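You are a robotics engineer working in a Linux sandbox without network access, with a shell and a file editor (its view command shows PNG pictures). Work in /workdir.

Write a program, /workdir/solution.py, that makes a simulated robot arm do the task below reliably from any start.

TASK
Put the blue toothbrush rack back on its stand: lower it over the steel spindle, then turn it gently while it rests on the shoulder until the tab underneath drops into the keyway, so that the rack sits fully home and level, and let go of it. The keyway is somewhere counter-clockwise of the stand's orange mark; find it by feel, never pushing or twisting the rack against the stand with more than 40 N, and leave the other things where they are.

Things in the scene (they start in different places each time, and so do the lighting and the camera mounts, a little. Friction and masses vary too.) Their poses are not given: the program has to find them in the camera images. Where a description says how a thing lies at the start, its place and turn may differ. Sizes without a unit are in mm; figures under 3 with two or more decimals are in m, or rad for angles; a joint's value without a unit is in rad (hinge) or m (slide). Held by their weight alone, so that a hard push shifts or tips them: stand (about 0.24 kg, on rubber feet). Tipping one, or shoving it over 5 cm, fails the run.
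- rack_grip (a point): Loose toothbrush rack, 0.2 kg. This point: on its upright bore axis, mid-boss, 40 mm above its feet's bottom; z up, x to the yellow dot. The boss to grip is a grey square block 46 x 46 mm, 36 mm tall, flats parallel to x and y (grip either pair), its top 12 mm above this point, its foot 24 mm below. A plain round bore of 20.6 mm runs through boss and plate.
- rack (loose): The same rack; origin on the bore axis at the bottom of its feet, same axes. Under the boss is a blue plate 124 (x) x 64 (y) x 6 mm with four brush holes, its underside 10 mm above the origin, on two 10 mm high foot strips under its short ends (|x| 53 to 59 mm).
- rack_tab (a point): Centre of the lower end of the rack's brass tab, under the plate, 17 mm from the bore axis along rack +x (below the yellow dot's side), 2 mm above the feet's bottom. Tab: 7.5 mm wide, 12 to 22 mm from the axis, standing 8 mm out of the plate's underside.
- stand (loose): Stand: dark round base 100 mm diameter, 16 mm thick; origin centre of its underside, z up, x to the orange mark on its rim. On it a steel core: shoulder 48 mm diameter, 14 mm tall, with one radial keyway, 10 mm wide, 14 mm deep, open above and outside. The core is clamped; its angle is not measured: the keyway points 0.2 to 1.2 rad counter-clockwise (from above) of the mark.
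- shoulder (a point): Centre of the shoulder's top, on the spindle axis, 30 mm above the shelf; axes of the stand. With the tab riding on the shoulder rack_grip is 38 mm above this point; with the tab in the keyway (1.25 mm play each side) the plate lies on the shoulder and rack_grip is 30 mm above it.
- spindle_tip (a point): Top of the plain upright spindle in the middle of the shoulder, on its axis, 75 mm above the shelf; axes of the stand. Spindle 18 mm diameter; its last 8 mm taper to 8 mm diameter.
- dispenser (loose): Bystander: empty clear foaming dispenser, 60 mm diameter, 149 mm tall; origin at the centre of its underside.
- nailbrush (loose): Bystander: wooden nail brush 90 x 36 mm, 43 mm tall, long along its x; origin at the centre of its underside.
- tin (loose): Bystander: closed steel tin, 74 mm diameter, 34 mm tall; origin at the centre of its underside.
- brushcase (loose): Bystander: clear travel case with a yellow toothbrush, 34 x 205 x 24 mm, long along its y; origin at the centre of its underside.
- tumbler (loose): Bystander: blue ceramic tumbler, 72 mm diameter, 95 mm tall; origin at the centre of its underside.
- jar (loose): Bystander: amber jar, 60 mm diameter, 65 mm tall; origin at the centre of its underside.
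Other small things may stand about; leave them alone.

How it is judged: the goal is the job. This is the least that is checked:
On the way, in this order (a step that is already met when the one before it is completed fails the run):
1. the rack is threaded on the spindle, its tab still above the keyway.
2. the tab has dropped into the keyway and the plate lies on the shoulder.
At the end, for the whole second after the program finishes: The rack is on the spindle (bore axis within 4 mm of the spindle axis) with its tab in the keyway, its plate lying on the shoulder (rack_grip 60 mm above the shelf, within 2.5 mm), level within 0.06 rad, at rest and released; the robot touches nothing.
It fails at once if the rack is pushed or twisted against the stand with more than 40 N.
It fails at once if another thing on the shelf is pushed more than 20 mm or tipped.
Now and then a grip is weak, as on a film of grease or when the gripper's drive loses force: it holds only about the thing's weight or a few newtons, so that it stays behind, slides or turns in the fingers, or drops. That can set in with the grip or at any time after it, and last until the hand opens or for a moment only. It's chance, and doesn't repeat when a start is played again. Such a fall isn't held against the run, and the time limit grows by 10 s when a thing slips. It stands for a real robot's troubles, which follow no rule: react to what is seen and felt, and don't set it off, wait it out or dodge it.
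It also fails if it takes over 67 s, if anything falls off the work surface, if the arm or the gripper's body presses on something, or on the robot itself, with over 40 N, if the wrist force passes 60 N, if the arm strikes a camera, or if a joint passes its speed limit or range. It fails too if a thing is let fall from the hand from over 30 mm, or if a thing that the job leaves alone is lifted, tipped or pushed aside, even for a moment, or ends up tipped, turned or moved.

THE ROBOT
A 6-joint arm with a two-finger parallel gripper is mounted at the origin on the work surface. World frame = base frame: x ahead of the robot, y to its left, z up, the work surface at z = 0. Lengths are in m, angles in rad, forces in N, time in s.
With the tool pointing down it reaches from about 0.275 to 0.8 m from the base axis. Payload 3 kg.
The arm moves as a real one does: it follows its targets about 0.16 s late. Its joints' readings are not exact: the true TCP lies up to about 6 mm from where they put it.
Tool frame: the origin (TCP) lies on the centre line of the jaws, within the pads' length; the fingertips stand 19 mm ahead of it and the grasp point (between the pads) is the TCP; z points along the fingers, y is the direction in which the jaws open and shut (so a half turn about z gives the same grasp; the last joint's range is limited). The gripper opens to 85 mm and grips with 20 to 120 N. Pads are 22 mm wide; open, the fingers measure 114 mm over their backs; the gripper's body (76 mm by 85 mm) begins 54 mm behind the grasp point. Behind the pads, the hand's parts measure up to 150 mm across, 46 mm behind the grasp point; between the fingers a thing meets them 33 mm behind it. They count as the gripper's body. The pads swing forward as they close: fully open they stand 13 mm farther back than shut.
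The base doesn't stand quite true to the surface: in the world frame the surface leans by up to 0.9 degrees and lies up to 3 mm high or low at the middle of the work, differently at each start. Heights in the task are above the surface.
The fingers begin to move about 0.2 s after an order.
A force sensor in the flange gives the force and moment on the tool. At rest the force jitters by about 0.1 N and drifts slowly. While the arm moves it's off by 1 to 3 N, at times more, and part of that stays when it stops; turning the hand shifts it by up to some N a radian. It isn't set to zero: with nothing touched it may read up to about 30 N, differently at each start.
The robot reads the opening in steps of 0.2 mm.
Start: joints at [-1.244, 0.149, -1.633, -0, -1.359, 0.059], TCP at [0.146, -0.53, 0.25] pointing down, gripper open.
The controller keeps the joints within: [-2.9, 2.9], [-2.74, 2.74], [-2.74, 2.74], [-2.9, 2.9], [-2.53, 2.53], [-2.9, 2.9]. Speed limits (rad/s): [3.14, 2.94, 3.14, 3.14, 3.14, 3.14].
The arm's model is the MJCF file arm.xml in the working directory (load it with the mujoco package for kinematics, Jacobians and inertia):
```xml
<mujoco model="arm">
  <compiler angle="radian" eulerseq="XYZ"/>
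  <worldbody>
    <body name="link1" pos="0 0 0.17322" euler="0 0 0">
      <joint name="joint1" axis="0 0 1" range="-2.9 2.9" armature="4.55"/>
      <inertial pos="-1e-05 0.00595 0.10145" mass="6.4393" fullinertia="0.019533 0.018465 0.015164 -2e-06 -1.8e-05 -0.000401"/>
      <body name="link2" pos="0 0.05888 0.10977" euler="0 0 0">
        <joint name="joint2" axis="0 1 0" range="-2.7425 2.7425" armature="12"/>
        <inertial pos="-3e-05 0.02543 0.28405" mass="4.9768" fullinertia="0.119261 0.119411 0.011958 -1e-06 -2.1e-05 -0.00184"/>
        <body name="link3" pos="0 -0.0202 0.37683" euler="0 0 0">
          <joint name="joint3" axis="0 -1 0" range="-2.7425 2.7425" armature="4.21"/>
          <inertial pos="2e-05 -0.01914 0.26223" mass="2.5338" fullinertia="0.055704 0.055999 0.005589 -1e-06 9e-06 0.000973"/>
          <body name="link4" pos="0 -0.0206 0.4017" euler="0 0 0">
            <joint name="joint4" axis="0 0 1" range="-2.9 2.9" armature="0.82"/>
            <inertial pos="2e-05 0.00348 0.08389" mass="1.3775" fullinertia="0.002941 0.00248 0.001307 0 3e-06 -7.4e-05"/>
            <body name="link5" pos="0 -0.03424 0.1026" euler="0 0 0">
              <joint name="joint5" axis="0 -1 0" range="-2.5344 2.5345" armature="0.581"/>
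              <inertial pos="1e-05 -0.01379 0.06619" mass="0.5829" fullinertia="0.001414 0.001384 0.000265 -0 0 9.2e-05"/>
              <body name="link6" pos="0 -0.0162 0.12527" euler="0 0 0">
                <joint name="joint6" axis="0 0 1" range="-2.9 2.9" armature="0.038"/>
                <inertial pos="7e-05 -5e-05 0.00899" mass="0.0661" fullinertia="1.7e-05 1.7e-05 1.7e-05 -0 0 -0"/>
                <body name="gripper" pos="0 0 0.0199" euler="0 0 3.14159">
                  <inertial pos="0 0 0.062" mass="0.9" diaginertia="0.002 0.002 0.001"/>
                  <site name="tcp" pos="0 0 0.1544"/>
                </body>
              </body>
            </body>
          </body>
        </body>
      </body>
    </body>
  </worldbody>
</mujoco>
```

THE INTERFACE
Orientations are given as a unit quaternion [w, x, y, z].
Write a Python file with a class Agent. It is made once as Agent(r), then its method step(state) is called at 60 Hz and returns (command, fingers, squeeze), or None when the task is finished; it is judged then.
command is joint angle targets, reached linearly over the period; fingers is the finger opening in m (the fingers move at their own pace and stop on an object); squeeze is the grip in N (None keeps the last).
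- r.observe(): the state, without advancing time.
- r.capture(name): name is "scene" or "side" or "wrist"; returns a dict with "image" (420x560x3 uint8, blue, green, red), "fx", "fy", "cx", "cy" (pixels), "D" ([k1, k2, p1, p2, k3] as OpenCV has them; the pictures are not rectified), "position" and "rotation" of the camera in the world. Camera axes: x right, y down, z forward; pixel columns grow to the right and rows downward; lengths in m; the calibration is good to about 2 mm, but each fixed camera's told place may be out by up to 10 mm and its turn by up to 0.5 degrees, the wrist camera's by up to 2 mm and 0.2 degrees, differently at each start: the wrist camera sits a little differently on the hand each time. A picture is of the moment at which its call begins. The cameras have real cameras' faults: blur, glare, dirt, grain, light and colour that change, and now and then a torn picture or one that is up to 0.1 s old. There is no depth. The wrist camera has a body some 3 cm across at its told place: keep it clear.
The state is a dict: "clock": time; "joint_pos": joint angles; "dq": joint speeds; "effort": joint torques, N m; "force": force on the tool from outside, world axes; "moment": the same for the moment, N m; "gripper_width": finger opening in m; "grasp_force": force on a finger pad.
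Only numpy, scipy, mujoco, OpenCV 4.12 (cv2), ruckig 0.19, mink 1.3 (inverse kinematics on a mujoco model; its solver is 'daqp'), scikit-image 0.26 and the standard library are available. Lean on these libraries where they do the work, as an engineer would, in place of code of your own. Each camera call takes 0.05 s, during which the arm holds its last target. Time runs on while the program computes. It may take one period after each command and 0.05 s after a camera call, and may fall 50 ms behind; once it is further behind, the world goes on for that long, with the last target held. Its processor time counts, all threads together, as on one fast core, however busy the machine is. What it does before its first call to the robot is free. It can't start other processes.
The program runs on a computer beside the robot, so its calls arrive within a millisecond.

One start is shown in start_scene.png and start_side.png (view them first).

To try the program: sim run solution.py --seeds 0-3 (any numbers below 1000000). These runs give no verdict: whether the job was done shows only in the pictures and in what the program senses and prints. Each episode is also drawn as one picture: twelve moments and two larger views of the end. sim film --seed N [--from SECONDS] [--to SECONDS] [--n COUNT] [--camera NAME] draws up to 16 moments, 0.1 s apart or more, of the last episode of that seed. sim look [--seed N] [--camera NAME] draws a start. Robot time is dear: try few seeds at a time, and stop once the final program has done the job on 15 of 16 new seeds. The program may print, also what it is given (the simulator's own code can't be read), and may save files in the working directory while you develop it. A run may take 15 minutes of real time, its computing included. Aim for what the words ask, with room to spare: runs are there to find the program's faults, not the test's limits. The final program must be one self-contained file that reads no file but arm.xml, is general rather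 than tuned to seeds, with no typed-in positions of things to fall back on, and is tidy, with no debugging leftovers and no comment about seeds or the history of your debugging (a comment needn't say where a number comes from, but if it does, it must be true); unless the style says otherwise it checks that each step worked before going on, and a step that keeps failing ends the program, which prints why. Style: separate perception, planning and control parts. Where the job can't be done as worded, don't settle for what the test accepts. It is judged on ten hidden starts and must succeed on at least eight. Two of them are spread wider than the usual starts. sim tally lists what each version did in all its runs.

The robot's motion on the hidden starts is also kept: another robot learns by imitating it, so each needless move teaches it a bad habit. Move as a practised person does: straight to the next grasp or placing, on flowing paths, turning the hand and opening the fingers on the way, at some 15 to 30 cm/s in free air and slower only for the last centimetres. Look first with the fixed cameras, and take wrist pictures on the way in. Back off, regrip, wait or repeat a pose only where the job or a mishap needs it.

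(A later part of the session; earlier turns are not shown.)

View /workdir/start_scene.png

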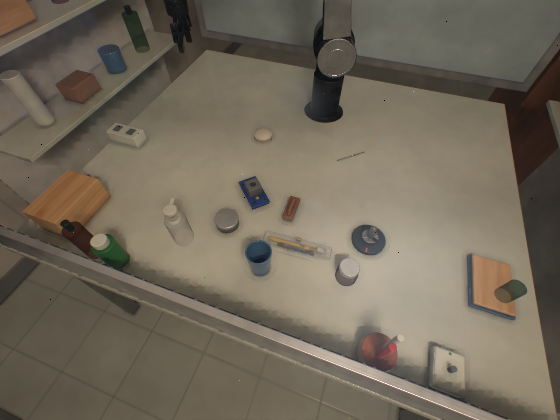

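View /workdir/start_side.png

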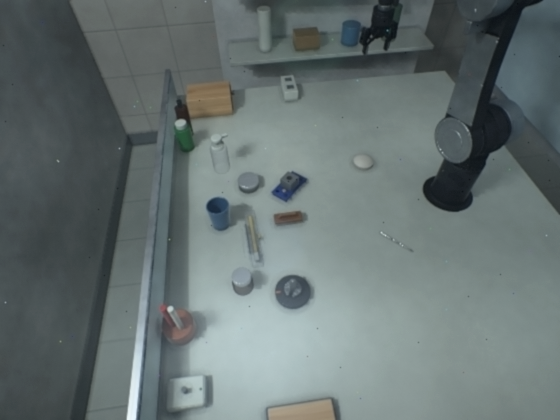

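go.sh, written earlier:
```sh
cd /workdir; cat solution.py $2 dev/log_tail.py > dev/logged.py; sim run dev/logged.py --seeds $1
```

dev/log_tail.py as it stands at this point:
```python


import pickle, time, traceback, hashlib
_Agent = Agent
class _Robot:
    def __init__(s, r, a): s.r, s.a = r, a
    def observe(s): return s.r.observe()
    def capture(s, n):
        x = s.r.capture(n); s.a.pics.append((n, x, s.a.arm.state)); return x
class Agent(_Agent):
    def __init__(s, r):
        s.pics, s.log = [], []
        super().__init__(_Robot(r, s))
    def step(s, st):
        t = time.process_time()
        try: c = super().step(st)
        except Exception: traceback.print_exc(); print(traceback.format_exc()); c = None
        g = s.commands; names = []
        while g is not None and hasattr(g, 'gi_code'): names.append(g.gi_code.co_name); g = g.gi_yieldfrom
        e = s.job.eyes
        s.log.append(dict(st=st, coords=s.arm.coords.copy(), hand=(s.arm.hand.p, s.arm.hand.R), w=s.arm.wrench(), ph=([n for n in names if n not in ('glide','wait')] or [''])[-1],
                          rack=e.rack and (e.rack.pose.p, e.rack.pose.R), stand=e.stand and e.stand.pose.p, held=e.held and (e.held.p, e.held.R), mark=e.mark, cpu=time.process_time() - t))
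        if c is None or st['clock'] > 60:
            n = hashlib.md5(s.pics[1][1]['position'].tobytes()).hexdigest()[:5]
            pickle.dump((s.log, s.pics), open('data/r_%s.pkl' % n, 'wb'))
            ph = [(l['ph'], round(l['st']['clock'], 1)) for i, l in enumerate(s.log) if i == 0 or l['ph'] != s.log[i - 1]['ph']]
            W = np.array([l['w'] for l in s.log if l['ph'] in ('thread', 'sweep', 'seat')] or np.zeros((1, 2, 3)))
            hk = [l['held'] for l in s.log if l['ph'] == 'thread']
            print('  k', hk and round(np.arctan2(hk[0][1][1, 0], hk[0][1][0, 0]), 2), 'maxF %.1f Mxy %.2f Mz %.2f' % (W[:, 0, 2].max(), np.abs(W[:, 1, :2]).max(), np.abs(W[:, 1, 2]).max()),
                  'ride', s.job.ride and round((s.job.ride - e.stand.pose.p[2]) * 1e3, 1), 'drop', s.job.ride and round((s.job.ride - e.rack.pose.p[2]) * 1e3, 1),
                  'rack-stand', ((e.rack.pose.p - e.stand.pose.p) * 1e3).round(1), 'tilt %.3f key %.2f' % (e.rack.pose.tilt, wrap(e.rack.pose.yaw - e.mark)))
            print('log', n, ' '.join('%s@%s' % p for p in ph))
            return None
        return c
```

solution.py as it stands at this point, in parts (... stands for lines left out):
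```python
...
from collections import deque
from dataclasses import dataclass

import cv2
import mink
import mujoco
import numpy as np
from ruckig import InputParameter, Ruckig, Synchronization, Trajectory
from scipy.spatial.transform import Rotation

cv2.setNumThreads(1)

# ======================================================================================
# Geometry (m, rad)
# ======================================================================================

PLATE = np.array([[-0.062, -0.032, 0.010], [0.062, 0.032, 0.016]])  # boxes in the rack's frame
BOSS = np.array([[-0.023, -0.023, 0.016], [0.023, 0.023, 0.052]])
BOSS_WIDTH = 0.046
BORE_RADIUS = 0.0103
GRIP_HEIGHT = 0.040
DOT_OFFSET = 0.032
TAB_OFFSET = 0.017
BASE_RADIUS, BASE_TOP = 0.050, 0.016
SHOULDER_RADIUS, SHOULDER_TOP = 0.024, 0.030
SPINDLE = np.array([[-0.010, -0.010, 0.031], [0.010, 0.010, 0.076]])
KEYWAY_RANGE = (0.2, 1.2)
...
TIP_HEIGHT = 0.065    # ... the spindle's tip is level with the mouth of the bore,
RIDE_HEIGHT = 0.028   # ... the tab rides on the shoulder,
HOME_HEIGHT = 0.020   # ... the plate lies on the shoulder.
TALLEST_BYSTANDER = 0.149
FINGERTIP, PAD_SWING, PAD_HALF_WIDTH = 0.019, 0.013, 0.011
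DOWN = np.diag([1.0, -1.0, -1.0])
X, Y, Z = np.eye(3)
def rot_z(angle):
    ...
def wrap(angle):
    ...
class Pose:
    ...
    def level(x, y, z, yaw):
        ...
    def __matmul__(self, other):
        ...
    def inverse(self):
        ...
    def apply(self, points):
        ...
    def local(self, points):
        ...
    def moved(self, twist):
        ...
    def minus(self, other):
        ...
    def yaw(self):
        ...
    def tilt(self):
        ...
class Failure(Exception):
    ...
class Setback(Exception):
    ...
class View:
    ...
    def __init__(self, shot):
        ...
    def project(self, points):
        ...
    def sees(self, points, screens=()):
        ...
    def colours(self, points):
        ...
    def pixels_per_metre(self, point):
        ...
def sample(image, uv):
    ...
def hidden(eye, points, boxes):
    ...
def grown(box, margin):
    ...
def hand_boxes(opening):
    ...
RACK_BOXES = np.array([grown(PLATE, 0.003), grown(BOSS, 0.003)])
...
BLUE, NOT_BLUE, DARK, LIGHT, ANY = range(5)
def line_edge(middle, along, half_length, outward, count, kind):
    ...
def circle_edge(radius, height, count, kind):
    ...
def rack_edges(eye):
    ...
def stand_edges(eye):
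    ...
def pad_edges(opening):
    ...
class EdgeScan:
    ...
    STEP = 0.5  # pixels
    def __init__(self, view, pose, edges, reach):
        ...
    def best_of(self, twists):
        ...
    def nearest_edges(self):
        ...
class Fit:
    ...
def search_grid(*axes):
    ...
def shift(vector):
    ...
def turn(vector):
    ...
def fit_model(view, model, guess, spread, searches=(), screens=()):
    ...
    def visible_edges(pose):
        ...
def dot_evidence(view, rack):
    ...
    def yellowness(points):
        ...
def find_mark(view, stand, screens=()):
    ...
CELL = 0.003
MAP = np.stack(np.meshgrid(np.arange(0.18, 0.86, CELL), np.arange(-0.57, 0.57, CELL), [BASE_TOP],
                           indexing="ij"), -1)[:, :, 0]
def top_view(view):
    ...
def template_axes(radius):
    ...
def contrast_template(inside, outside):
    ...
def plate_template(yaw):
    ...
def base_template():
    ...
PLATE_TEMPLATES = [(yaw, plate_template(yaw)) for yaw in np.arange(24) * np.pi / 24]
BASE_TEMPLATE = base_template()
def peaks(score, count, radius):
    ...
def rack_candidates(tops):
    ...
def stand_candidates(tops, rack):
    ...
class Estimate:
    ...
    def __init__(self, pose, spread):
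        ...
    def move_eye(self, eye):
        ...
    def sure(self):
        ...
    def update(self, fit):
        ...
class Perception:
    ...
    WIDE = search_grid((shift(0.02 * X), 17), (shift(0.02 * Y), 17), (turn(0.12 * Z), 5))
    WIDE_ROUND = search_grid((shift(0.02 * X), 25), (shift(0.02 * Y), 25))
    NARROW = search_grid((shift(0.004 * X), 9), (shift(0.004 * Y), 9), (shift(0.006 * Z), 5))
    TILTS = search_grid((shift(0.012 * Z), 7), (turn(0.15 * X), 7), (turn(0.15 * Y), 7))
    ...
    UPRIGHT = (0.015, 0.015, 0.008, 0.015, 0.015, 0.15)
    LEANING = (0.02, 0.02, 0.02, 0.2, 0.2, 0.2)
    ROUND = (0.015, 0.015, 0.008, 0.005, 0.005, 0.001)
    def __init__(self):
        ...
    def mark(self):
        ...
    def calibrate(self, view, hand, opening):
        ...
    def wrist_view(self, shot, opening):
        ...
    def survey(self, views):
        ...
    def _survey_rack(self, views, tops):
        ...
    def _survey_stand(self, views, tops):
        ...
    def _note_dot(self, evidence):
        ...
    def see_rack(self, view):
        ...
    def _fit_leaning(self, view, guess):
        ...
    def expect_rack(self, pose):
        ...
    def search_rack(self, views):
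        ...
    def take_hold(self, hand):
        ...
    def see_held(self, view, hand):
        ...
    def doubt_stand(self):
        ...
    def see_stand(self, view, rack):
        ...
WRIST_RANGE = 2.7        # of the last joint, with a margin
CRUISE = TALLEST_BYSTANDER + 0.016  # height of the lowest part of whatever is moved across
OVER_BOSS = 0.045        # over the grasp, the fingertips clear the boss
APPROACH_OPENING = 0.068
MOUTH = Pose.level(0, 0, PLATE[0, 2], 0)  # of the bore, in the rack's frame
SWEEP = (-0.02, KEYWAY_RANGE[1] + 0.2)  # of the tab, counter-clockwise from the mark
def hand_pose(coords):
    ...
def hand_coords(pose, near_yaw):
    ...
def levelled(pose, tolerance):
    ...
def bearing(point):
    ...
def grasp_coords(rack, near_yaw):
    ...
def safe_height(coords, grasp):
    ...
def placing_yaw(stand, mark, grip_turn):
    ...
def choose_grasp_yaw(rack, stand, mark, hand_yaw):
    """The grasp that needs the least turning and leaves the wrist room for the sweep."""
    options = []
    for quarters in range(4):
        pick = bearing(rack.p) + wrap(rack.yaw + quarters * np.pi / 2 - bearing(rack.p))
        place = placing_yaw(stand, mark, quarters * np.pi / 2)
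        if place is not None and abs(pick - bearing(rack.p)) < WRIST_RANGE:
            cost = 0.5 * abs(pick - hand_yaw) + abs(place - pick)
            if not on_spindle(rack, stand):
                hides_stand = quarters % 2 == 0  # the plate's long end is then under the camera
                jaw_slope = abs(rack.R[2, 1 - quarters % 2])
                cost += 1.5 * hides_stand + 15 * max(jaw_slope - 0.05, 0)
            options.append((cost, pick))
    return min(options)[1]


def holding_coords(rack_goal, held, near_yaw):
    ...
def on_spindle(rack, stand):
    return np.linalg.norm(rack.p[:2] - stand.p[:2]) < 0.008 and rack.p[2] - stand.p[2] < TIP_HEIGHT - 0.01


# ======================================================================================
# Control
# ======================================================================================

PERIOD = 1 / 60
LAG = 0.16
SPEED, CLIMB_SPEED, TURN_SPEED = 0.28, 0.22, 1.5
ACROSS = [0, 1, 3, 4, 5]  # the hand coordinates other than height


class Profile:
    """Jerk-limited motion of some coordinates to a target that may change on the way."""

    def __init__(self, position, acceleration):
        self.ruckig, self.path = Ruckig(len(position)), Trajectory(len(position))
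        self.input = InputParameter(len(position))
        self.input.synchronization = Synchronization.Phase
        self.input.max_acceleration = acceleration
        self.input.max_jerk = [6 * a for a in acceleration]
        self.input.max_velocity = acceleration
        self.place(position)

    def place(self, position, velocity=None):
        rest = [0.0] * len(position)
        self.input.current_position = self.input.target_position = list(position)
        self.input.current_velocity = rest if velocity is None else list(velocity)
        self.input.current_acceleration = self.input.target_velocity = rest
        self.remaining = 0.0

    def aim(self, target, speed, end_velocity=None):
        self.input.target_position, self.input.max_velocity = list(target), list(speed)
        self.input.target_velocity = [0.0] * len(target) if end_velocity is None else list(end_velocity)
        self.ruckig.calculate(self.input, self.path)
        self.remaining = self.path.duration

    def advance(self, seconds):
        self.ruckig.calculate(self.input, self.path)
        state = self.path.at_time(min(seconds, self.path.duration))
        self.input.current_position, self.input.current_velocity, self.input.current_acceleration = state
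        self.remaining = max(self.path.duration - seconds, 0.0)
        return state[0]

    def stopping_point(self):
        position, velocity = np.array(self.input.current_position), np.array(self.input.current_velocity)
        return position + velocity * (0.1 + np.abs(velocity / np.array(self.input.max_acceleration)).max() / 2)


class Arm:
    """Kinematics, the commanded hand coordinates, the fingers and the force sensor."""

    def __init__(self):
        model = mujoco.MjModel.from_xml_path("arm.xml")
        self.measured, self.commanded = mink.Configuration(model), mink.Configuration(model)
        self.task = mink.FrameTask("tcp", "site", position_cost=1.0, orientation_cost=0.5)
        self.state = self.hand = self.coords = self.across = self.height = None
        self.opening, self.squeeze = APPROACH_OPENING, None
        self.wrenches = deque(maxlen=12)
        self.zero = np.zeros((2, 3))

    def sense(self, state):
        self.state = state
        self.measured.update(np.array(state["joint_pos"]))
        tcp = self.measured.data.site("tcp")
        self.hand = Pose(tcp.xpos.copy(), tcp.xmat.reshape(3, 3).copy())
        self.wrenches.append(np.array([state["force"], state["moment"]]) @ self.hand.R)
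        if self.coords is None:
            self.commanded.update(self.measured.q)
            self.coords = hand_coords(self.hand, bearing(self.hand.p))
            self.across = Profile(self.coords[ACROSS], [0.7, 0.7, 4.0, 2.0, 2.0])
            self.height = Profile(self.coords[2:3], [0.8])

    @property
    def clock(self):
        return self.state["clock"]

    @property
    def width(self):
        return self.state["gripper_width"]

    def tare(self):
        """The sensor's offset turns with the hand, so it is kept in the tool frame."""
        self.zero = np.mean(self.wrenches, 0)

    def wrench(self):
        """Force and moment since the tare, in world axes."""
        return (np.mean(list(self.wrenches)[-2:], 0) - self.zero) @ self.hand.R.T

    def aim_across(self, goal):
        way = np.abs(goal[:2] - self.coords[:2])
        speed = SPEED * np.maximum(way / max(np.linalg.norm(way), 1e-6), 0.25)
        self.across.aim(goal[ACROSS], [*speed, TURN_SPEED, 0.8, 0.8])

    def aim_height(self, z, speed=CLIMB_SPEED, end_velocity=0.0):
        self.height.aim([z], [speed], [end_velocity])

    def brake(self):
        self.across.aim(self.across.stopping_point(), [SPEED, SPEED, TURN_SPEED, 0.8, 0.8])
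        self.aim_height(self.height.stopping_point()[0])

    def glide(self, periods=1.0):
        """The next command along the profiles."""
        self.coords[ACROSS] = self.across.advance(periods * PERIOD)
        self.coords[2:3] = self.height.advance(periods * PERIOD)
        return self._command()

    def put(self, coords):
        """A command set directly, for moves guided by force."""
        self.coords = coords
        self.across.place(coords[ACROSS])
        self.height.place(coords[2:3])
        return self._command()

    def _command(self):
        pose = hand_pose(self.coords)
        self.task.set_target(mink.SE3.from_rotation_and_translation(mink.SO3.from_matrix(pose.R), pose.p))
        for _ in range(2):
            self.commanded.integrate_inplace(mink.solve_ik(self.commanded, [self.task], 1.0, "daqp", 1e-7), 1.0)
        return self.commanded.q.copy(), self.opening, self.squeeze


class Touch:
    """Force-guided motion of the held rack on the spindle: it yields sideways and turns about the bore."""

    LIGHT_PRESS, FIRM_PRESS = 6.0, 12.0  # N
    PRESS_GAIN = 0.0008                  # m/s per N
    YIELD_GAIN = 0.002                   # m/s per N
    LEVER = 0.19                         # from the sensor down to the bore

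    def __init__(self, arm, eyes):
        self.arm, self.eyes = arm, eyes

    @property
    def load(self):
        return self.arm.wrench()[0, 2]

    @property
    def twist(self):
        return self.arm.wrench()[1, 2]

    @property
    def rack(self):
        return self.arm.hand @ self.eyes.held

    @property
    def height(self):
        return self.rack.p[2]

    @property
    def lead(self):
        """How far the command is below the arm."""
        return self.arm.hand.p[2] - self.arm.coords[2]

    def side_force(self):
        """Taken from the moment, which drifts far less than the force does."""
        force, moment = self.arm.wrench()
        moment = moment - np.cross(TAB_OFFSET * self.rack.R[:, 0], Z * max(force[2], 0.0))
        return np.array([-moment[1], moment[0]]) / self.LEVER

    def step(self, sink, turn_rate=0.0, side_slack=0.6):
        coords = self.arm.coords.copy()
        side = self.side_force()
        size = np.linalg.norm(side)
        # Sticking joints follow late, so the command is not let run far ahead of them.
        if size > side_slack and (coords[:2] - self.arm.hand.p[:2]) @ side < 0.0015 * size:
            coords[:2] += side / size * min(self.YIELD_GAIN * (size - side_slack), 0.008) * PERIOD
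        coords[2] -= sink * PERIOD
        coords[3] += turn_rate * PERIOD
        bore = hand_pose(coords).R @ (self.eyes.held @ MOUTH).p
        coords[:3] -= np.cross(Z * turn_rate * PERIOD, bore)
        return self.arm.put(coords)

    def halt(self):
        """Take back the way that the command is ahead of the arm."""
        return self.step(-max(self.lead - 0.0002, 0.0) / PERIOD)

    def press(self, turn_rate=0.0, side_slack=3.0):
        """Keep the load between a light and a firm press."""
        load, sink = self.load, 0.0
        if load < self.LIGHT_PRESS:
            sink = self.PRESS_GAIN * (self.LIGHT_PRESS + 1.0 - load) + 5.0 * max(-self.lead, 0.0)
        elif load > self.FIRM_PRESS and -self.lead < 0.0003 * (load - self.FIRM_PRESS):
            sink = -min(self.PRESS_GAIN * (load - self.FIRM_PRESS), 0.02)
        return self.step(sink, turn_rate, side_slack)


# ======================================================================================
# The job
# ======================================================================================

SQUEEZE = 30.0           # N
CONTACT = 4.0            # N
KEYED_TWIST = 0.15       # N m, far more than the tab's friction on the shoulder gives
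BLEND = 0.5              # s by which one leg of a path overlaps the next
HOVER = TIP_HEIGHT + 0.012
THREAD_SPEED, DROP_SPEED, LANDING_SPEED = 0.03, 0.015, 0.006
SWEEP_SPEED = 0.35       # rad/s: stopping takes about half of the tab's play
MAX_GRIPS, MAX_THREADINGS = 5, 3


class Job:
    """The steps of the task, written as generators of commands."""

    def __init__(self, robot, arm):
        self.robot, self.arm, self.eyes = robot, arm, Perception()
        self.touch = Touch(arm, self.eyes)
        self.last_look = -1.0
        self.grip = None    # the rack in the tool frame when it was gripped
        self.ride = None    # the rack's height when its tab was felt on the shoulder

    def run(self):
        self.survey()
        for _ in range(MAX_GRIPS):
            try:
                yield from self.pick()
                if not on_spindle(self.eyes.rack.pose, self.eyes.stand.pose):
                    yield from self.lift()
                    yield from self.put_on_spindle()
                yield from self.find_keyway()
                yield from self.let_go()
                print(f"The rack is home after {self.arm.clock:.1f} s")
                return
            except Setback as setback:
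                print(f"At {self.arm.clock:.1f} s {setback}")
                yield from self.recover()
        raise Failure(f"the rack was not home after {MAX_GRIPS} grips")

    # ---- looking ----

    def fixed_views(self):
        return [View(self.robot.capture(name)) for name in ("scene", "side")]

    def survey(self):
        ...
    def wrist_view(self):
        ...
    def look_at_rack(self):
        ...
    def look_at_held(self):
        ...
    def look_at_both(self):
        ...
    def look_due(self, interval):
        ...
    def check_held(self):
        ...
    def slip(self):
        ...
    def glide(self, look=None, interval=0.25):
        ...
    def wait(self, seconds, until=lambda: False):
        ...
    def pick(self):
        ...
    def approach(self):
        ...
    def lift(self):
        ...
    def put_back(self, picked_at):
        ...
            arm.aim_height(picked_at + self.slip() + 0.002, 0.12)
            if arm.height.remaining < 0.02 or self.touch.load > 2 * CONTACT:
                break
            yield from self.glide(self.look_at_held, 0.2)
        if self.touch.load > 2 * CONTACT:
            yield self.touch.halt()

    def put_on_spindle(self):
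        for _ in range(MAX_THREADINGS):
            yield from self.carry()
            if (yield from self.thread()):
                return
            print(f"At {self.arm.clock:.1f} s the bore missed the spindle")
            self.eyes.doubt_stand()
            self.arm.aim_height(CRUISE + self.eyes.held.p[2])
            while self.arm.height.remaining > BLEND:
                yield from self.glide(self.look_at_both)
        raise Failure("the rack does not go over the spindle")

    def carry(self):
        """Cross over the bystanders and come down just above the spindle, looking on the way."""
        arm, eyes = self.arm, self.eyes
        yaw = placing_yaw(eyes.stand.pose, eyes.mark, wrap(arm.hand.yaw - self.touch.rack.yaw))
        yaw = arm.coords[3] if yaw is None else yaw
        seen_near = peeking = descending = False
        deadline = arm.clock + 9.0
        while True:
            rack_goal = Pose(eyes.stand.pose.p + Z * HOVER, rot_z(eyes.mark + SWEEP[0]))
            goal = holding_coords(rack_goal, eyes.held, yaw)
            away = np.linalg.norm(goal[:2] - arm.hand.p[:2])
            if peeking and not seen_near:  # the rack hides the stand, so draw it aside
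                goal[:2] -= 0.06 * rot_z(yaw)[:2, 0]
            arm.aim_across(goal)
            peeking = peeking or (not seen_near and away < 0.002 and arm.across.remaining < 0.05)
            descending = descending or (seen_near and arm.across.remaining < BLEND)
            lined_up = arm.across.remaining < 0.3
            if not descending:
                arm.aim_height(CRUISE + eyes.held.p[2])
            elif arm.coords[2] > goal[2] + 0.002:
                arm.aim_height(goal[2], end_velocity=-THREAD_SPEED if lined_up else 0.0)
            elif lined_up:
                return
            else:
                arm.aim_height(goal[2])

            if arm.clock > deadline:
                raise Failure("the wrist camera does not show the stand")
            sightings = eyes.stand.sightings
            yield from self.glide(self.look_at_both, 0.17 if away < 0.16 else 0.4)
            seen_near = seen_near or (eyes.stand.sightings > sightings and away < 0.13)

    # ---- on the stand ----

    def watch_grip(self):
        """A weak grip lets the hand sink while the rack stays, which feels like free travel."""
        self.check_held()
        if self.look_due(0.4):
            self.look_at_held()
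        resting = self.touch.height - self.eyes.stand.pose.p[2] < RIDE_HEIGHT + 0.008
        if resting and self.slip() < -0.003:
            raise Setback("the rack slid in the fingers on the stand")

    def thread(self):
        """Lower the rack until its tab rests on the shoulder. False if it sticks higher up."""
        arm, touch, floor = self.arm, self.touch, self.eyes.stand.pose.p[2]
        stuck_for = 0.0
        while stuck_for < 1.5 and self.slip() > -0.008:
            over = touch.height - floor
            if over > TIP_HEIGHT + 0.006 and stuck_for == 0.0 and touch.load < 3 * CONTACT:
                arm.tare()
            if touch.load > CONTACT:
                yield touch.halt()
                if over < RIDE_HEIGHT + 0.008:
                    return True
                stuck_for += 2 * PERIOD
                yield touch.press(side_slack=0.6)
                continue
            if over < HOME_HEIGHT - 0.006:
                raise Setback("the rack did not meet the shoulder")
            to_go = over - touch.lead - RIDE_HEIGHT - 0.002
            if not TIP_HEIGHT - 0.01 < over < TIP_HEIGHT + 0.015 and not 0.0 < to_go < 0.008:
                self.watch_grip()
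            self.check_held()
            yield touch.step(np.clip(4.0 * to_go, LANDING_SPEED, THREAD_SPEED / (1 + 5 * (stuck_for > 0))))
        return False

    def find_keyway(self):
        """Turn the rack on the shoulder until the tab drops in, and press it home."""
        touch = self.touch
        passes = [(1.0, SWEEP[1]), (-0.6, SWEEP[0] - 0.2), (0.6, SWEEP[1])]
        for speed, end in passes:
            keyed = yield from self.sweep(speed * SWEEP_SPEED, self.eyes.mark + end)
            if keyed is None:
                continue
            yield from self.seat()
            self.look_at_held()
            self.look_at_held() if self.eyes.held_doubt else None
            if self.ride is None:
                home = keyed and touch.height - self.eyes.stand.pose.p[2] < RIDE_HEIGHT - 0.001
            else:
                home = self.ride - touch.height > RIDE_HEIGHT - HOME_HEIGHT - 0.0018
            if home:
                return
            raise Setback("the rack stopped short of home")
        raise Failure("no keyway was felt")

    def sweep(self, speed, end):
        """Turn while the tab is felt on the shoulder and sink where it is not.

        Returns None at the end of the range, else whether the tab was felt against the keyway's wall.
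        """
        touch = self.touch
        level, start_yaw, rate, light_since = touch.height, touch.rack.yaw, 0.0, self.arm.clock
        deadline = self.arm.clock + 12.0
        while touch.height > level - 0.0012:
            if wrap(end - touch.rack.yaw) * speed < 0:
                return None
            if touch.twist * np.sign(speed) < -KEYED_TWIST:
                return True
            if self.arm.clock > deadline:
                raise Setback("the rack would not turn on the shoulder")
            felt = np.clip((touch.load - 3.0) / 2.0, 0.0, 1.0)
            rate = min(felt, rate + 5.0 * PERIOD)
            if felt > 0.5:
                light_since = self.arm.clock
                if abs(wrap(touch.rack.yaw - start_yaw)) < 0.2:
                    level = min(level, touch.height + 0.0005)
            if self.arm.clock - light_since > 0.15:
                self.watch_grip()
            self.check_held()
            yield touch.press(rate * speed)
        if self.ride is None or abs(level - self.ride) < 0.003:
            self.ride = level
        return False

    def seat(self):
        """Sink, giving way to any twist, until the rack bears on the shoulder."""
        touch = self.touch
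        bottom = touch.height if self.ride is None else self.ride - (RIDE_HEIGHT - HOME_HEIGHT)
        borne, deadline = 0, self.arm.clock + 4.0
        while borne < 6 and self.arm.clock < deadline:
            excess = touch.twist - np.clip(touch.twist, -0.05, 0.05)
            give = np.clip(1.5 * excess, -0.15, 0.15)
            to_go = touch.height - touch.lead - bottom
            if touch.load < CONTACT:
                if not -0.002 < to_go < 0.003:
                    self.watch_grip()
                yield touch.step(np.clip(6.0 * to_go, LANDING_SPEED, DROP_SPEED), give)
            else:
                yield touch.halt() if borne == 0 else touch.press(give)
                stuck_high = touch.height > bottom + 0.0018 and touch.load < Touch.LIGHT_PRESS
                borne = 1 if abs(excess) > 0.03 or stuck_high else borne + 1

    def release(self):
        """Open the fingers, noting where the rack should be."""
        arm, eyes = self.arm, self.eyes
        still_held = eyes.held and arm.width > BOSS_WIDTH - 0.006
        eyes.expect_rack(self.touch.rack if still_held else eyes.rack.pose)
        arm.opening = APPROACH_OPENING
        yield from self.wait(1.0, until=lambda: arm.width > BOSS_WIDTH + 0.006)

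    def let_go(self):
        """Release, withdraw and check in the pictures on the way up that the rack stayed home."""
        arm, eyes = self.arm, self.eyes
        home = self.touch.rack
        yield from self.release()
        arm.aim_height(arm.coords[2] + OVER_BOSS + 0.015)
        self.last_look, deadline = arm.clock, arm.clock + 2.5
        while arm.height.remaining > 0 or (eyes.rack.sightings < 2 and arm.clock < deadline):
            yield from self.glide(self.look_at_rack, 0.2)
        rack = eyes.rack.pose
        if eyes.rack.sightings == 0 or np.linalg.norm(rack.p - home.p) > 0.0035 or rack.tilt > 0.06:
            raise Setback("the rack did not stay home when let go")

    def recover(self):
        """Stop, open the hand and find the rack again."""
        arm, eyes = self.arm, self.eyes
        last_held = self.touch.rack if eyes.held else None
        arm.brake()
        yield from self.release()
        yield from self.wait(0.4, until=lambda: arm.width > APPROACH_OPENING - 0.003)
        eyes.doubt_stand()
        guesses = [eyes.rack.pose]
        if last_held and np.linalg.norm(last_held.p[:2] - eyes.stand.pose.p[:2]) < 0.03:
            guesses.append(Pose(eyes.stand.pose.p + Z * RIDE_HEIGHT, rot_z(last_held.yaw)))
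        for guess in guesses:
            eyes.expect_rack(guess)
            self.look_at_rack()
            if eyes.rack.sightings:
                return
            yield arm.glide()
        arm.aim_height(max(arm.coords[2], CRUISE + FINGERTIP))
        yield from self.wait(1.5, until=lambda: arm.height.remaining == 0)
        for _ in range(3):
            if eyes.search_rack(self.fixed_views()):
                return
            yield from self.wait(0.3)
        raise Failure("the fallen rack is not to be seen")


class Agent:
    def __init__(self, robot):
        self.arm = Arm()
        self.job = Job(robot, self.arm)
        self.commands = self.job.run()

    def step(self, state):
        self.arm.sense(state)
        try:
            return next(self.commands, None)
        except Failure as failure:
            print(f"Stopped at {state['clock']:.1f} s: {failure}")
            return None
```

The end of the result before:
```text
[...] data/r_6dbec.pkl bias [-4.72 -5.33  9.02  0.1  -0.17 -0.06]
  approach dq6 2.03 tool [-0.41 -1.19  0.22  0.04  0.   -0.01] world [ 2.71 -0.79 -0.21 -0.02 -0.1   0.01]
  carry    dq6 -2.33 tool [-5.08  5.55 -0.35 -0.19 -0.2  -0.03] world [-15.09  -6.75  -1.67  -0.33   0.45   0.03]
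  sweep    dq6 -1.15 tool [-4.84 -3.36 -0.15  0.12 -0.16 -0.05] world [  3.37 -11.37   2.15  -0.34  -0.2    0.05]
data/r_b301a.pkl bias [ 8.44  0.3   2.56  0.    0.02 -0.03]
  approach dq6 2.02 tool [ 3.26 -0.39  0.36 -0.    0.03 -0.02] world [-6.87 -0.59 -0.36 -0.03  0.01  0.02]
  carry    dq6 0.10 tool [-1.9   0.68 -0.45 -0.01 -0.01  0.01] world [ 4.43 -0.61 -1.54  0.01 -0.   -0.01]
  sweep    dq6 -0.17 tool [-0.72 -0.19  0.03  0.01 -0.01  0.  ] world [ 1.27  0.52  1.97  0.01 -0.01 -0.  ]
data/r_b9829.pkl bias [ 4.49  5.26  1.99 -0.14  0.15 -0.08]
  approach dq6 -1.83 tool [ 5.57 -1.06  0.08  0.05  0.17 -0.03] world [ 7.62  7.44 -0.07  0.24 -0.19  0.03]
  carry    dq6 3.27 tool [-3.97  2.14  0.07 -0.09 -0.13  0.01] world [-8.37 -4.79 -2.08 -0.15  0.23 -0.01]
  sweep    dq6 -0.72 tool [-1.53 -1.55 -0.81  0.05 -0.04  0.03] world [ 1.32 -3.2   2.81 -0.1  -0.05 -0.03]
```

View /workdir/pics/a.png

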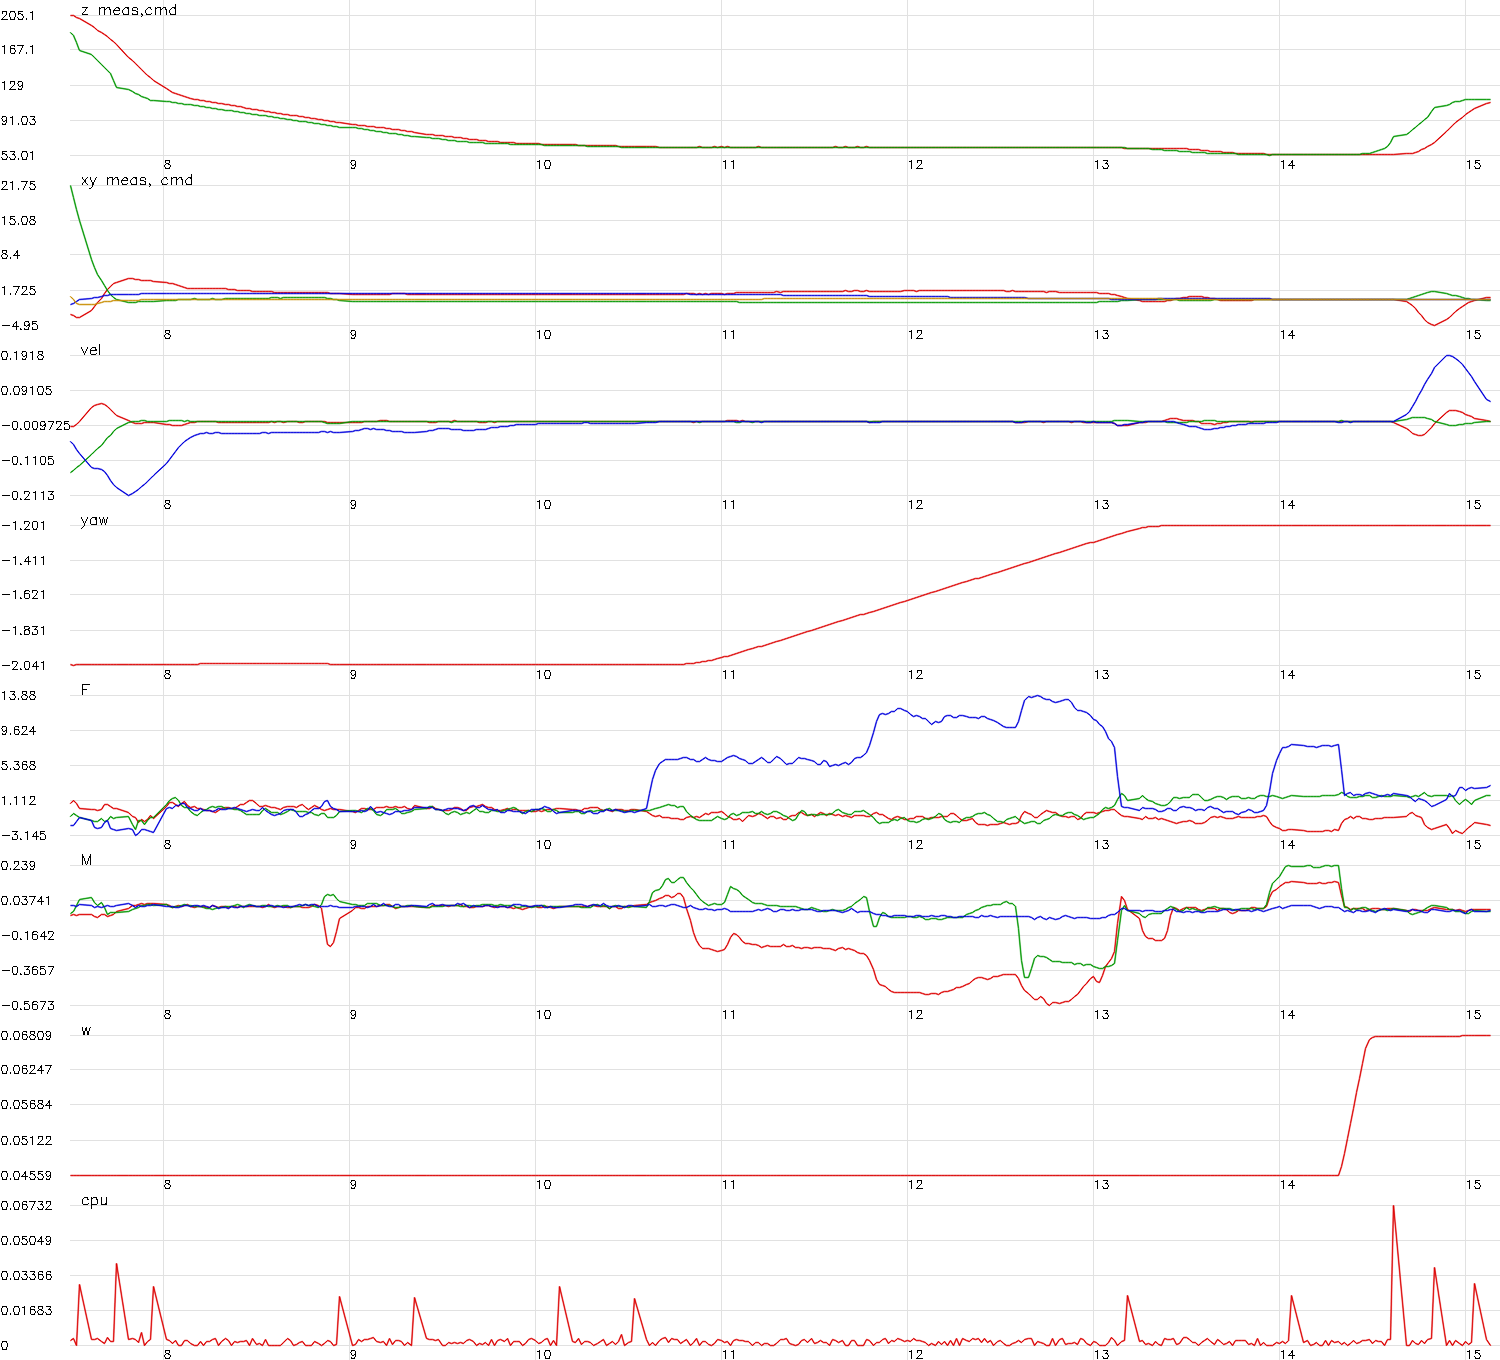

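```bash
cd /workdir; python - <<'E'
s=open('solution.py').read()
def rep(a,b):
    global s
    assert s.count(a)==1,(s.count(a),a)
    s=s.replace(a,b)
def between(a,b,new):
    global s
    i=s.index(a);j=s.index(b,i);s=s[:i]+new+s[j:]
rep("import InputParameter, Ruckig, Synchronization","import InputParameter, Ruckig, RuckigError, Synchronization")
between("class Profile:","class Arm:",'''class Profile:
    """Jerk-limited motion of some coordinates to a target that may change on the way."""

    def __init__(self, position, acceleration):
        self.ruckig, self.path = Ruckig(len(position)), Trajectory(len(position))
        self.input = InputParameter(len(position))
        self.input.max_velocity = self.input.max_acceleration = acceleration
        self.input.max_jerk = [6 * a for a in acceleration]
        self.place(position)

    def place(self, position):
        rest = [0.0] * len(position)
        self.input.current_position = self.input.target_position = list(position)
        self.input.current_velocity = self.input.current_acceleration = self.input.target_velocity = rest
        self.remaining = 0.0

    def aim(self, target, speed, end_velocity=0.0):
        self.input.target_position, self.input.max_velocity = list(target), list(speed)
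        self.input.target_velocity = [end_velocity] * len(target)
        self._plan()

    def advance(self, seconds):
        self._plan()
        if seconds >= self.remaining:
            self.input.current_position = self.input.target_position
            self.input.current_velocity = self.input.target_velocity
            self.input.current_acceleration = self.input.target_acceleration
        else:
            state = self.path.at_time(seconds)
            self.input.current_position, self.input.current_velocity, self.input.current_acceleration = state
        self.remaining = max(self.remaining - seconds, 0.0)
        return self.input.current_position

    def stopping_point(self):
        position, velocity = np.array(self.input.current_position), np.array(self.input.current_velocity)
        return position + velocity * (0.1 + np.abs(velocity / np.array(self.input.max_acceleration)).max() / 2)

    def _plan(self):
        # Synchronising the axes can fail numerically when next to nothing of the way is left.
        for synchronization in (Synchronization.Phase, Synchronization.No):
            self.input.synchronization = synchronization
            try:
                self.ruckig.calculate(self.input, self.path)
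            except RuckigError:
                continue
            self.remaining = self.path.duration
            return
        self.place(self.input.current_position)


''')
rep("self.height.aim([z], [speed], [end_velocity])","self.height.aim([z], [speed], end_velocity)")
rep("cost += 1.5 * hides_stand","cost += 1.2 * hides_stand")
between("class Touch:","# ======================================================================================\n# The job",'''class Touch:
    """Force-guided motion of the held rack on the spindle."""

    LIGHT_PRESS, FIRM_PRESS = 6.0, 12.0  # N
    PRESS_GAIN = 0.0008                  # m/s per N
    YIELD_GAIN, YIELD_SLACK = 0.003, 0.6  # m/s per N, N
    LEVER = 0.19                         # from the sensor down to the bore

    def __init__(self, arm, eyes):
        self.arm, self.eyes = arm, eyes

    @property
    def load(self):
        return self.arm.wrench()[0, 2]

    @property
    def twist(self):
        return self.arm.wrench()[1, 2]

    @property
    def rack(self):
        return self.arm.hand @ self.eyes.held

    @property
    def height(self):
        """Of the rack over the stand's underside."""
        return self.rack.p[2] - self.eyes.stand.pose.p[2]

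    @property
    def lead(self):
        """How far the command is below the arm."""
        return self.arm.hand.p[2] - self.arm.coords[2]

    def give_way(self):
        """A velocity that yields to the spindle. It holds only while the hand has not turned since the tare."""
        moment = self.arm.wrench()[1]  # drifts far less than the force does
        side = np.array([-moment[1], moment[0]]) / self.LEVER
        size = np.linalg.norm(side)
        # Sticking joints follow late, so the command is not let run far ahead of them.
        if size < self.YIELD_SLACK or (self.arm.coords[:2] - self.arm.hand.p[:2]) @ side > 0.0015 * size:
            return np.zeros(2)
        return side / size * min(self.YIELD_GAIN * (size - self.YIELD_SLACK), 0.008)

    def step(self, sink, turn_rate=0.0, sideways=(0.0, 0.0)):
        """One period of sinking, turning about the bore and moving sideways."""
        coords = self.arm.coords.copy()
        bore = hand_pose(coords).R @ (self.eyes.held @ MOUTH).p
        coords[:3] += (np.array([*sideways, -sink]) - np.cross(Z * turn_rate, bore)) * PERIOD
        coords[3] += turn_rate * PERIOD
        return self.arm.put(coords)

    def halt(self):
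        """Take back the way that the command is ahead of the arm."""
        return self.step(-max(self.lead - 0.0002, 0.0) / PERIOD)

    def press(self, turn_rate=0.0, sideways=(0.0, 0.0)):
        """Keep the load between a light and a firm press."""
        load, sink = self.load, 0.0
        if load < self.LIGHT_PRESS:
            sink = self.PRESS_GAIN * (self.LIGHT_PRESS + 1.0 - load) + 5.0 * max(-self.lead, 0.0)
        elif load > self.FIRM_PRESS and -self.lead < 0.0004 * (load - self.FIRM_PRESS):
            sink = -min(self.PRESS_GAIN * (load - self.FIRM_PRESS), 0.02)
        return self.step(sink, turn_rate, sideways)


''')
rep("KEYED_TWIST = 0.15       # N m, far more than the tab's friction on the shoulder gives","MAX_TWIST = 0.4          # N m, under 25 N at the tab")
rep("0.03, 0.015, 0.006","0.03, 0.018, 0.007")
between("        self.ride = None    #","    # ---- looking",'''        self.ride = None    # the rack's height at which its tab was felt on the shoulder

    def run(self):
        self.survey()
        for _ in range(MAX_GRIPS):
            try:
                if not self.looks_home():
                    yield from self.pick()
                    if on_spindle(self.eyes.rack.pose, self.eyes.stand.pose):
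                        yield from self.straighten()
                    else:
                        yield from self.lift()
                        yield from self.carry()
                    yield from self.thread()
                    yield from self.find_keyway()
                    yield from self.release()
                yield from self.withdraw()
                print(f"The rack is home after {self.arm.clock:.1f} s")
                return
            except Setback as setback:
                print(f"At {self.arm.clock:.1f} s {setback}")
                yield from self.recover()
        raise Failure(f"the rack was not home after {MAX_GRIPS} tries")

    def low_enough(self, height):
        """Whether a rack at this height has its plate on the shoulder."""
        if self.ride is None:
            return height < (RIDE_HEIGHT + HOME_HEIGHT) / 2
        return height < self.ride - (RIDE_HEIGHT - HOME_HEIGHT) + 0.002

    def looks_home(self):
        rack, stand = self.eyes.rack.pose, self.eyes.stand.pose
        return (self.eyes.rack.sightings > 0 and on_spindle(rack, stand) and rack.tilt < 0.05
                and self.low_enough(rack.p[2] - stand.p[2] - 0.001))

''')
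between("    def put_on_spindle(self):","class Agent:",'''    def carry(self):
        """Cross over the bystanders and come down just above the spindle, looking on the way."""
        arm, eyes = self.arm, self.eyes
        yaw = self.sweep_start_yaw()
        end_on = abs(eyes.held.R[0, 0]) > 0.7  # the plate will hide the stand once it is over it
        seen_near = arriving = peeking = False
        deadline = arm.clock + 10.0
        while True:
            rack_goal = Pose(eyes.stand.pose.p + Z * HOVER, rot_z(eyes.mark + SWEEP[0]))
            goal = holding_coords(rack_goal, eyes.held, yaw)
            cruise, away = CRUISE + eyes.held.p[2], np.linalg.norm(goal[:2] - arm.hand.p[:2])
            if peeking and not seen_near and arm.coords[2] > cruise - 0.02:
                goal[:2] -= 0.06 * rot_z(yaw)[:2, 0]  # draw the rack out of the line of sight
                arriving = False
            arm.aim_across(goal)
            arriving = arriving or (arm.across.remaining < BLEND and away < 0.08)
            peeking = peeking or (not seen_near and arm.across.remaining + arm.height.remaining < 0.05)
            lined_up = arm.across.remaining < 0.3

            if not arriving or (not seen_near and (end_on or peeking)):
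                arm.aim_height(cruise)
            elif not seen_near:
                arm.aim_height(goal[2] + 0.035)
            elif arm.coords[2] > goal[2] + 0.002:
                arm.aim_height(goal[2], end_velocity=-THREAD_SPEED if lined_up else 0.0)
            elif lined_up:
                return
            else:
                arm.aim_height(goal[2])

            if arm.clock > deadline:
                raise Failure("the wrist camera does not show the stand")
            sightings = eyes.stand.sightings
            yield from self.glide(self.look_at_both, 0.17 if away < 0.16 else 0.4)
            seen_near = seen_near or (eyes.stand.sightings > sightings and away < 0.13)

    def sweep_start_yaw(self):
        yaw = placing_yaw(self.eyes.stand.pose, self.eyes.mark, wrap(self.arm.hand.yaw - self.touch.rack.yaw))
        return self.arm.coords[3] if yaw is None else yaw

    def straighten(self):
        """Raise a rack that was gripped askew on the spindle just off the shoulder, and level it."""
        arm, eyes, rack = self.arm, self.eyes, self.touch.rack
        x, y, _ = rack.apply(Z * 0.024)  # the middle of the length of bore that the spindle is in
        yaw, hand_yaw = rack.yaw, arm.coords[3]
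        if not SWEEP[0] - 0.1 < wrap(yaw - eyes.mark) < SWEEP[1]:
            yaw, hand_yaw = eyes.mark + SWEEP[0], self.sweep_start_yaw()
        goal = holding_coords(Pose.level(x, y, rack.p[2] + 0.005, yaw), eyes.held, hand_yaw)
        arm.aim_across(goal)
        arm.aim_height(goal[2])
        while arm.across.remaining + arm.height.remaining > 0:
            yield from self.glide()
        yield from self.wait(0.3)
        arm.tare()

    # ---- on the stand ----

    def watch_grip(self):
        """A weak grip lets the hand sink while the rack stays, which feels like free travel."""
        if self.look_due(0.4):
            self.look_at_held()
        if self.touch.height < RIDE_HEIGHT + 0.008 and self.slip() < -0.003:
            raise Setback("the rack slid in the fingers on the stand")

    def thread(self):
        """Lower the rack over the spindle; if it sticks, look at the stand again and retry."""
        for _ in range(MAX_THREADINGS):
            if (yield from self.lower()):
                return
            print(f"At {self.arm.clock:.1f} s the rack stuck on the spindle")
            self.eyes.doubt_stand()
            self.arm.aim_height(CRUISE + self.eyes.held.p[2])
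            while self.arm.height.remaining > 0.3:
                yield from self.glide(self.look_at_held)
            yield from self.carry()
        raise Failure("the rack does not go over the spindle")

    def lower(self):
        """Sink until the rack rests on the shoulder. False if it sticks higher up."""
        touch, stuck_for = self.touch, 0.0
        while stuck_for < 1.5 and self.slip() > -0.008:
            self.check_held()
            height = touch.height
            if height > TIP_HEIGHT + 0.006 and stuck_for == 0.0 and touch.load < 3 * CONTACT:
                self.arm.tare()
            if touch.load > CONTACT:
                if height < RIDE_HEIGHT + 0.008:
                    yield touch.halt()
                    return True
                yield touch.halt() if stuck_for == 0.0 else touch.press(sideways=touch.give_way())
                stuck_for += PERIOD
                self.watch_grip()
                continue
            if height < HOME_HEIGHT - 0.006:
                raise Setback("the rack did not meet the shoulder")
            to_go = height - touch.lead - RIDE_HEIGHT - 0.0015
            contact_near = TIP_HEIGHT - 0.01 < height < TIP_HEIGHT + 0.015 or -0.005 < to_go < 0.008
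            if not contact_near:
                self.watch_grip()
            sink = np.clip(5.0 * to_go, LANDING_SPEED, DROP_SPEED if stuck_for else THREAD_SPEED)
            yield touch.step(sink, sideways=touch.give_way())
        return False

    def find_keyway(self):
        """Turn the rack on the shoulder until the tab drops in and the plate is felt to bear."""
        touch, deadline = self.touch, self.arm.clock + 20.0
        if self.low_enough(touch.height):
            return
        self.ride = touch.height if self.ride is None else self.ride
        for share, end in ((1.0, SWEEP[1]), (-0.6, SWEEP[0] - 0.2)):
            while (yield from self.sweep(share * SWEEP_SPEED, self.eyes.mark + end, deadline)):
                yield from self.seat()
                if self.low_enough(touch.height):
                    return
                if touch.height < self.ride - 0.003:
                    raise Setback("the tab stuck in the keyway")
        raise Setback("no keyway was felt")

    def sweep(self, speed, end, deadline):
        """Turn while the tab is felt on the shoulder, sink where it is not. True once it has sunk."""
        touch, clock = self.touch, self.arm.clock
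        level, rate, last_felt = touch.height, 0.0, clock
        while touch.height > level - 0.0012:
            self.check_held()
            if wrap(end - touch.rack.yaw) * speed < 0:
                return False
            if abs(touch.twist) > MAX_TWIST or self.arm.clock > deadline:
                raise Setback("the rack would not turn on the shoulder")
            felt = np.clip((touch.load - 3.0) / 2.0, 0.0, 1.0)
            rate = min(felt, rate + 5.0 * PERIOD)
            if felt > 0.5:
                last_felt = self.arm.clock
            elif self.arm.clock - last_felt > 0.3:
                self.watch_grip()
            yield touch.press(rate * speed)
        return True

    def seat(self):
        """Sink until the rack bears again, and see that it was not the fingers that slid."""
        touch = self.touch
        bottom = self.ride - (RIDE_HEIGHT - HOME_HEIGHT)
        while touch.load < CONTACT:
            self.check_held()
            to_go = touch.height - touch.lead - bottom
            if to_go < -0.008:
                raise Setback("the plate did not meet the shoulder")
            if not -0.002 < to_go < 0.003:
                self.watch_grip()
            yield touch.step(np.clip(6.0 * to_go, LANDING_SPEED, DROP_SPEED))
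        yield touch.halt()
        self.look_at_held()
        if self.eyes.held_doubt:
            self.look_at_held()
        yield touch.press()

    def release(self):
        """Open the fingers, noting where the rack should be."""
        arm, eyes = self.arm, self.eyes
        still_held = eyes.held and arm.width > BOSS_WIDTH - 0.006
        eyes.expect_rack(self.touch.rack if still_held else eyes.rack.pose)
        arm.opening = APPROACH_OPENING
        yield from self.wait(1.0, until=lambda: arm.width > BOSS_WIDTH + 0.006)

    def withdraw(self):
        """Rise clear, and check in the pictures on the way up that the rack is home."""
        arm, eyes = self.arm, self.eyes
        arm.aim_height(max(arm.coords[2], eyes.rack.pose.p[2] + GRIP_HEIGHT + OVER_BOSS + 0.015))
        self.last_look, deadline = arm.clock, arm.clock + 2.5
        while arm.height.remaining > 0 or (eyes.rack.sightings < 2 and arm.clock < deadline):
            yield from self.glide(self.look_at_rack, 0.2)
        if not self.looks_home():
            if self.ride is None and eyes.rack.sightings and eyes.rack.pose.tilt > 0.05:
                self.ride = eyes.rack.pose.p[2] - eyes.stand.pose.p[2] + 0.0015  # it leans on its tab
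            raise Setback("the rack was not home when let go")

    def recover(self):
        """Stop, open the hand and find the rack again."""
        arm, eyes = self.arm, self.eyes
        last_held = self.touch.rack if eyes.held else None
        arm.brake()
        yield from self.release()
        yield from self.wait(0.5, until=lambda: arm.width > APPROACH_OPENING - 0.003)
        eyes.doubt_stand()
        guesses = [eyes.rack.pose]
        if last_held and np.linalg.norm(last_held.p[:2] - eyes.stand.pose.p[:2]) < 0.03:
            guesses.insert(0, Pose(eyes.stand.pose.p + Z * RIDE_HEIGHT, rot_z(last_held.yaw)))
        for guess in guesses:
            if np.linalg.norm(guess.p[:2] - arm.hand.p[:2]) < 0.06:
                eyes.expect_rack(guess)
                for _ in range(2):
                    self.look_at_rack()
                    yield arm.glide()
                if eyes.rack.sightings:
                    return
        arm.aim_height(max(arm.coords[2], CRUISE + FINGERTIP))
        yield from self.wait(1.5, until=lambda: arm.height.remaining + arm.across.remaining == 0)
        for _ in range(3):
            if eyes.search_rack(self.fixed_views()):
                return
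            yield from self.wait(0.3)
        raise Failure("the fallen rack is not to be seen")


''')
rep("touch, clock = self.touch, self.arm.clock\n        level, rate, last_felt = touch.height, 0.0, clock","touch = self.touch\n        level, rate, last_felt = touch.height, 0.0, self.arm.clock")
open('solution.py','w').write(s)
t=open('dev/log_tail.py').read()
t=t.replace("'thread'","'lower'").replace("round((s.job.ride - e.stand.pose.p[2]) * 1e3, 1)","round(s.job.ride * 1e3, 1)").replace("(s.job.ride - e.rack.pose.p[2])","(s.job.ride + e.stand.pose.p[2] - e.rack.pose.p[2])").replace("traceback.print_exc(); ","")
open('dev/log_tail.py','w').write(t)
E
sed -i 's#sim run dev/logged.py --seeds $1#sim run dev/logged.py --seeds $1 | grep -v -e "printed:" -e drawn | sed "s/(forces smoothed.*limit)//"#' dev/go.sh
bash dev/go.sh 3-10
```

```text
seed 3: ran (13.83 s)
  peaks : {'wrist_N': 14.62, 'joint_speed': 0.68}
    The rack is home after 12.5 s
      k -1.57 maxF 9.5 Mxy 0.34 Mz 0.05 ride 26.1 drop 8.0 rack-stand [-0.6 -0.3 18.1] tilt 0.013 key 0.16
    log aad7c approach@0.0 pick@3.0 lift@3.4 carry@4.2 lower@7.2 sweep@9.8 seat@10.8 release@11.5 withdraw@11.8 run@12.5
seed 4: ran (17.1 s)
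  peaks : {'wrist_N': 13.46, 'joint_speed': 0.42}
    The rack is home after 15.8 s
      k -1.57 maxF 9.9 Mxy 0.32 Mz 0.05 ride 28.0 drop 7.7 rack-stand [-0.3  0.1 20.3] tilt 0.012 key 0.70
    log b9829 approach@0.0 pick@4.6 lift@5.0 carry@5.7 lower@9.4 sweep@11.8 seat@14.1 release@14.8 withdraw@15.0 run@15.8
seed 5: ran (16.17 s)
  peaks : {'wrist_N': 14.87, 'joint_speed': 0.17}
    The rack is home after 14.9 s
      k 1.57 maxF 10.5 Mxy 0.73 Mz 0.25 ride 28.9 drop 8.3 rack-stand [ 0.1  0.1 20.6] tilt 0.017 key 1.17
    log 0190b approach@0.0 pick@2.9 lift@3.2 carry@4.0 lower@7.0 sweep@9.3 seat@13.2 release@13.8 withdraw@14.1 run@14.9
seed 6: ran (13.73 s)
  peaks : {'wrist_N': 14.34, 'joint_speed': 0.46}
    The rack is home after 12.4 s
      k -1.57 maxF 7.6 Mxy 0.41 Mz 0.04 ride 28.4 drop 7.6 rack-stand [-0.1  0.3 20.7] tilt 0.015 key 0.21
    log dc611 approach@0.0 pick@4.1 lift@4.5 carry@5.2 lower@7.4 sweep@9.7 seat@10.8 release@11.4 withdraw@11.7 run@12.4
seed 7: ran (13.98 s)
  peaks : {'wrist_N': 15.02, 'joint_speed': 0.29}
    The rack is home after 12.7 s
      k -1.57 maxF 9.6 Mxy 0.33 Mz 0.05 ride 28.4 drop 7.9 rack-stand [-0.3  0.4 20.5] tilt 0.011 key 0.58
    log c5ef4 approach@0.0 pick@3.5 lift@3.9 carry@4.6 lower@6.5 sweep@8.8 seat@10.9 release@11.7 withdraw@11.9 run@12.7
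seed 8: ran (17.23 s)
  peaks : {'wrist_N': 12.74, 'joint_speed': 0.45}
    The rack is home after 15.9 s
      k -0.0 maxF 10.8 Mxy 0.39 Mz 0.04 ride 28.1 drop 7.7 rack-stand [-0.1  0.3 20.5] tilt 0.009 key 0.71
    log 79869 approach@0.0 pick@5.0 lift@5.3 carry@6.1 lower@9.4 sweep@11.8 seat@14.2 release@14.9 withdraw@15.2 run@15.9
seed 9: ran (14.25 s, 0.05 s of it while the program computed)
  peaks : {'wrist_N': 14.58, 'joint_speed': 0.64}
    The rack is home after 12.9 s
      k -1.57 maxF 11.9 Mxy 0.62 Mz 0.06 ride 27.4 drop 7.7 rack-stand [ 0.2  0.3 19.7] tilt 0.014 key 0.54
    log 848da approach@0.0 pick@3.4 lift@3.7 carry@4.5 lower@7.0 sweep@9.5 seat@11.2 release@11.9 withdraw@12.2 run@12.9
seed 10: ran (16.2 s, 0.05 s of it while the program computed)
  peaks : {'wrist_N': 17.05, 'joint_speed': 0.54}
    The rack is home after 14.9 s
      k -1.57 maxF 13.9 Mxy 0.50 Mz 0.27 ride 28.1 drop 8.1 rack-stand [-0.   0.1 20. ] tilt 0.011 key 1.17
    log e65ad approach@0.0 pick@3.9 lift@4.2 carry@4.9 lower@7.0 sweep@9.4 seat@13.2 release@13.9 withdraw@14.2 run@14.9
8 run
```

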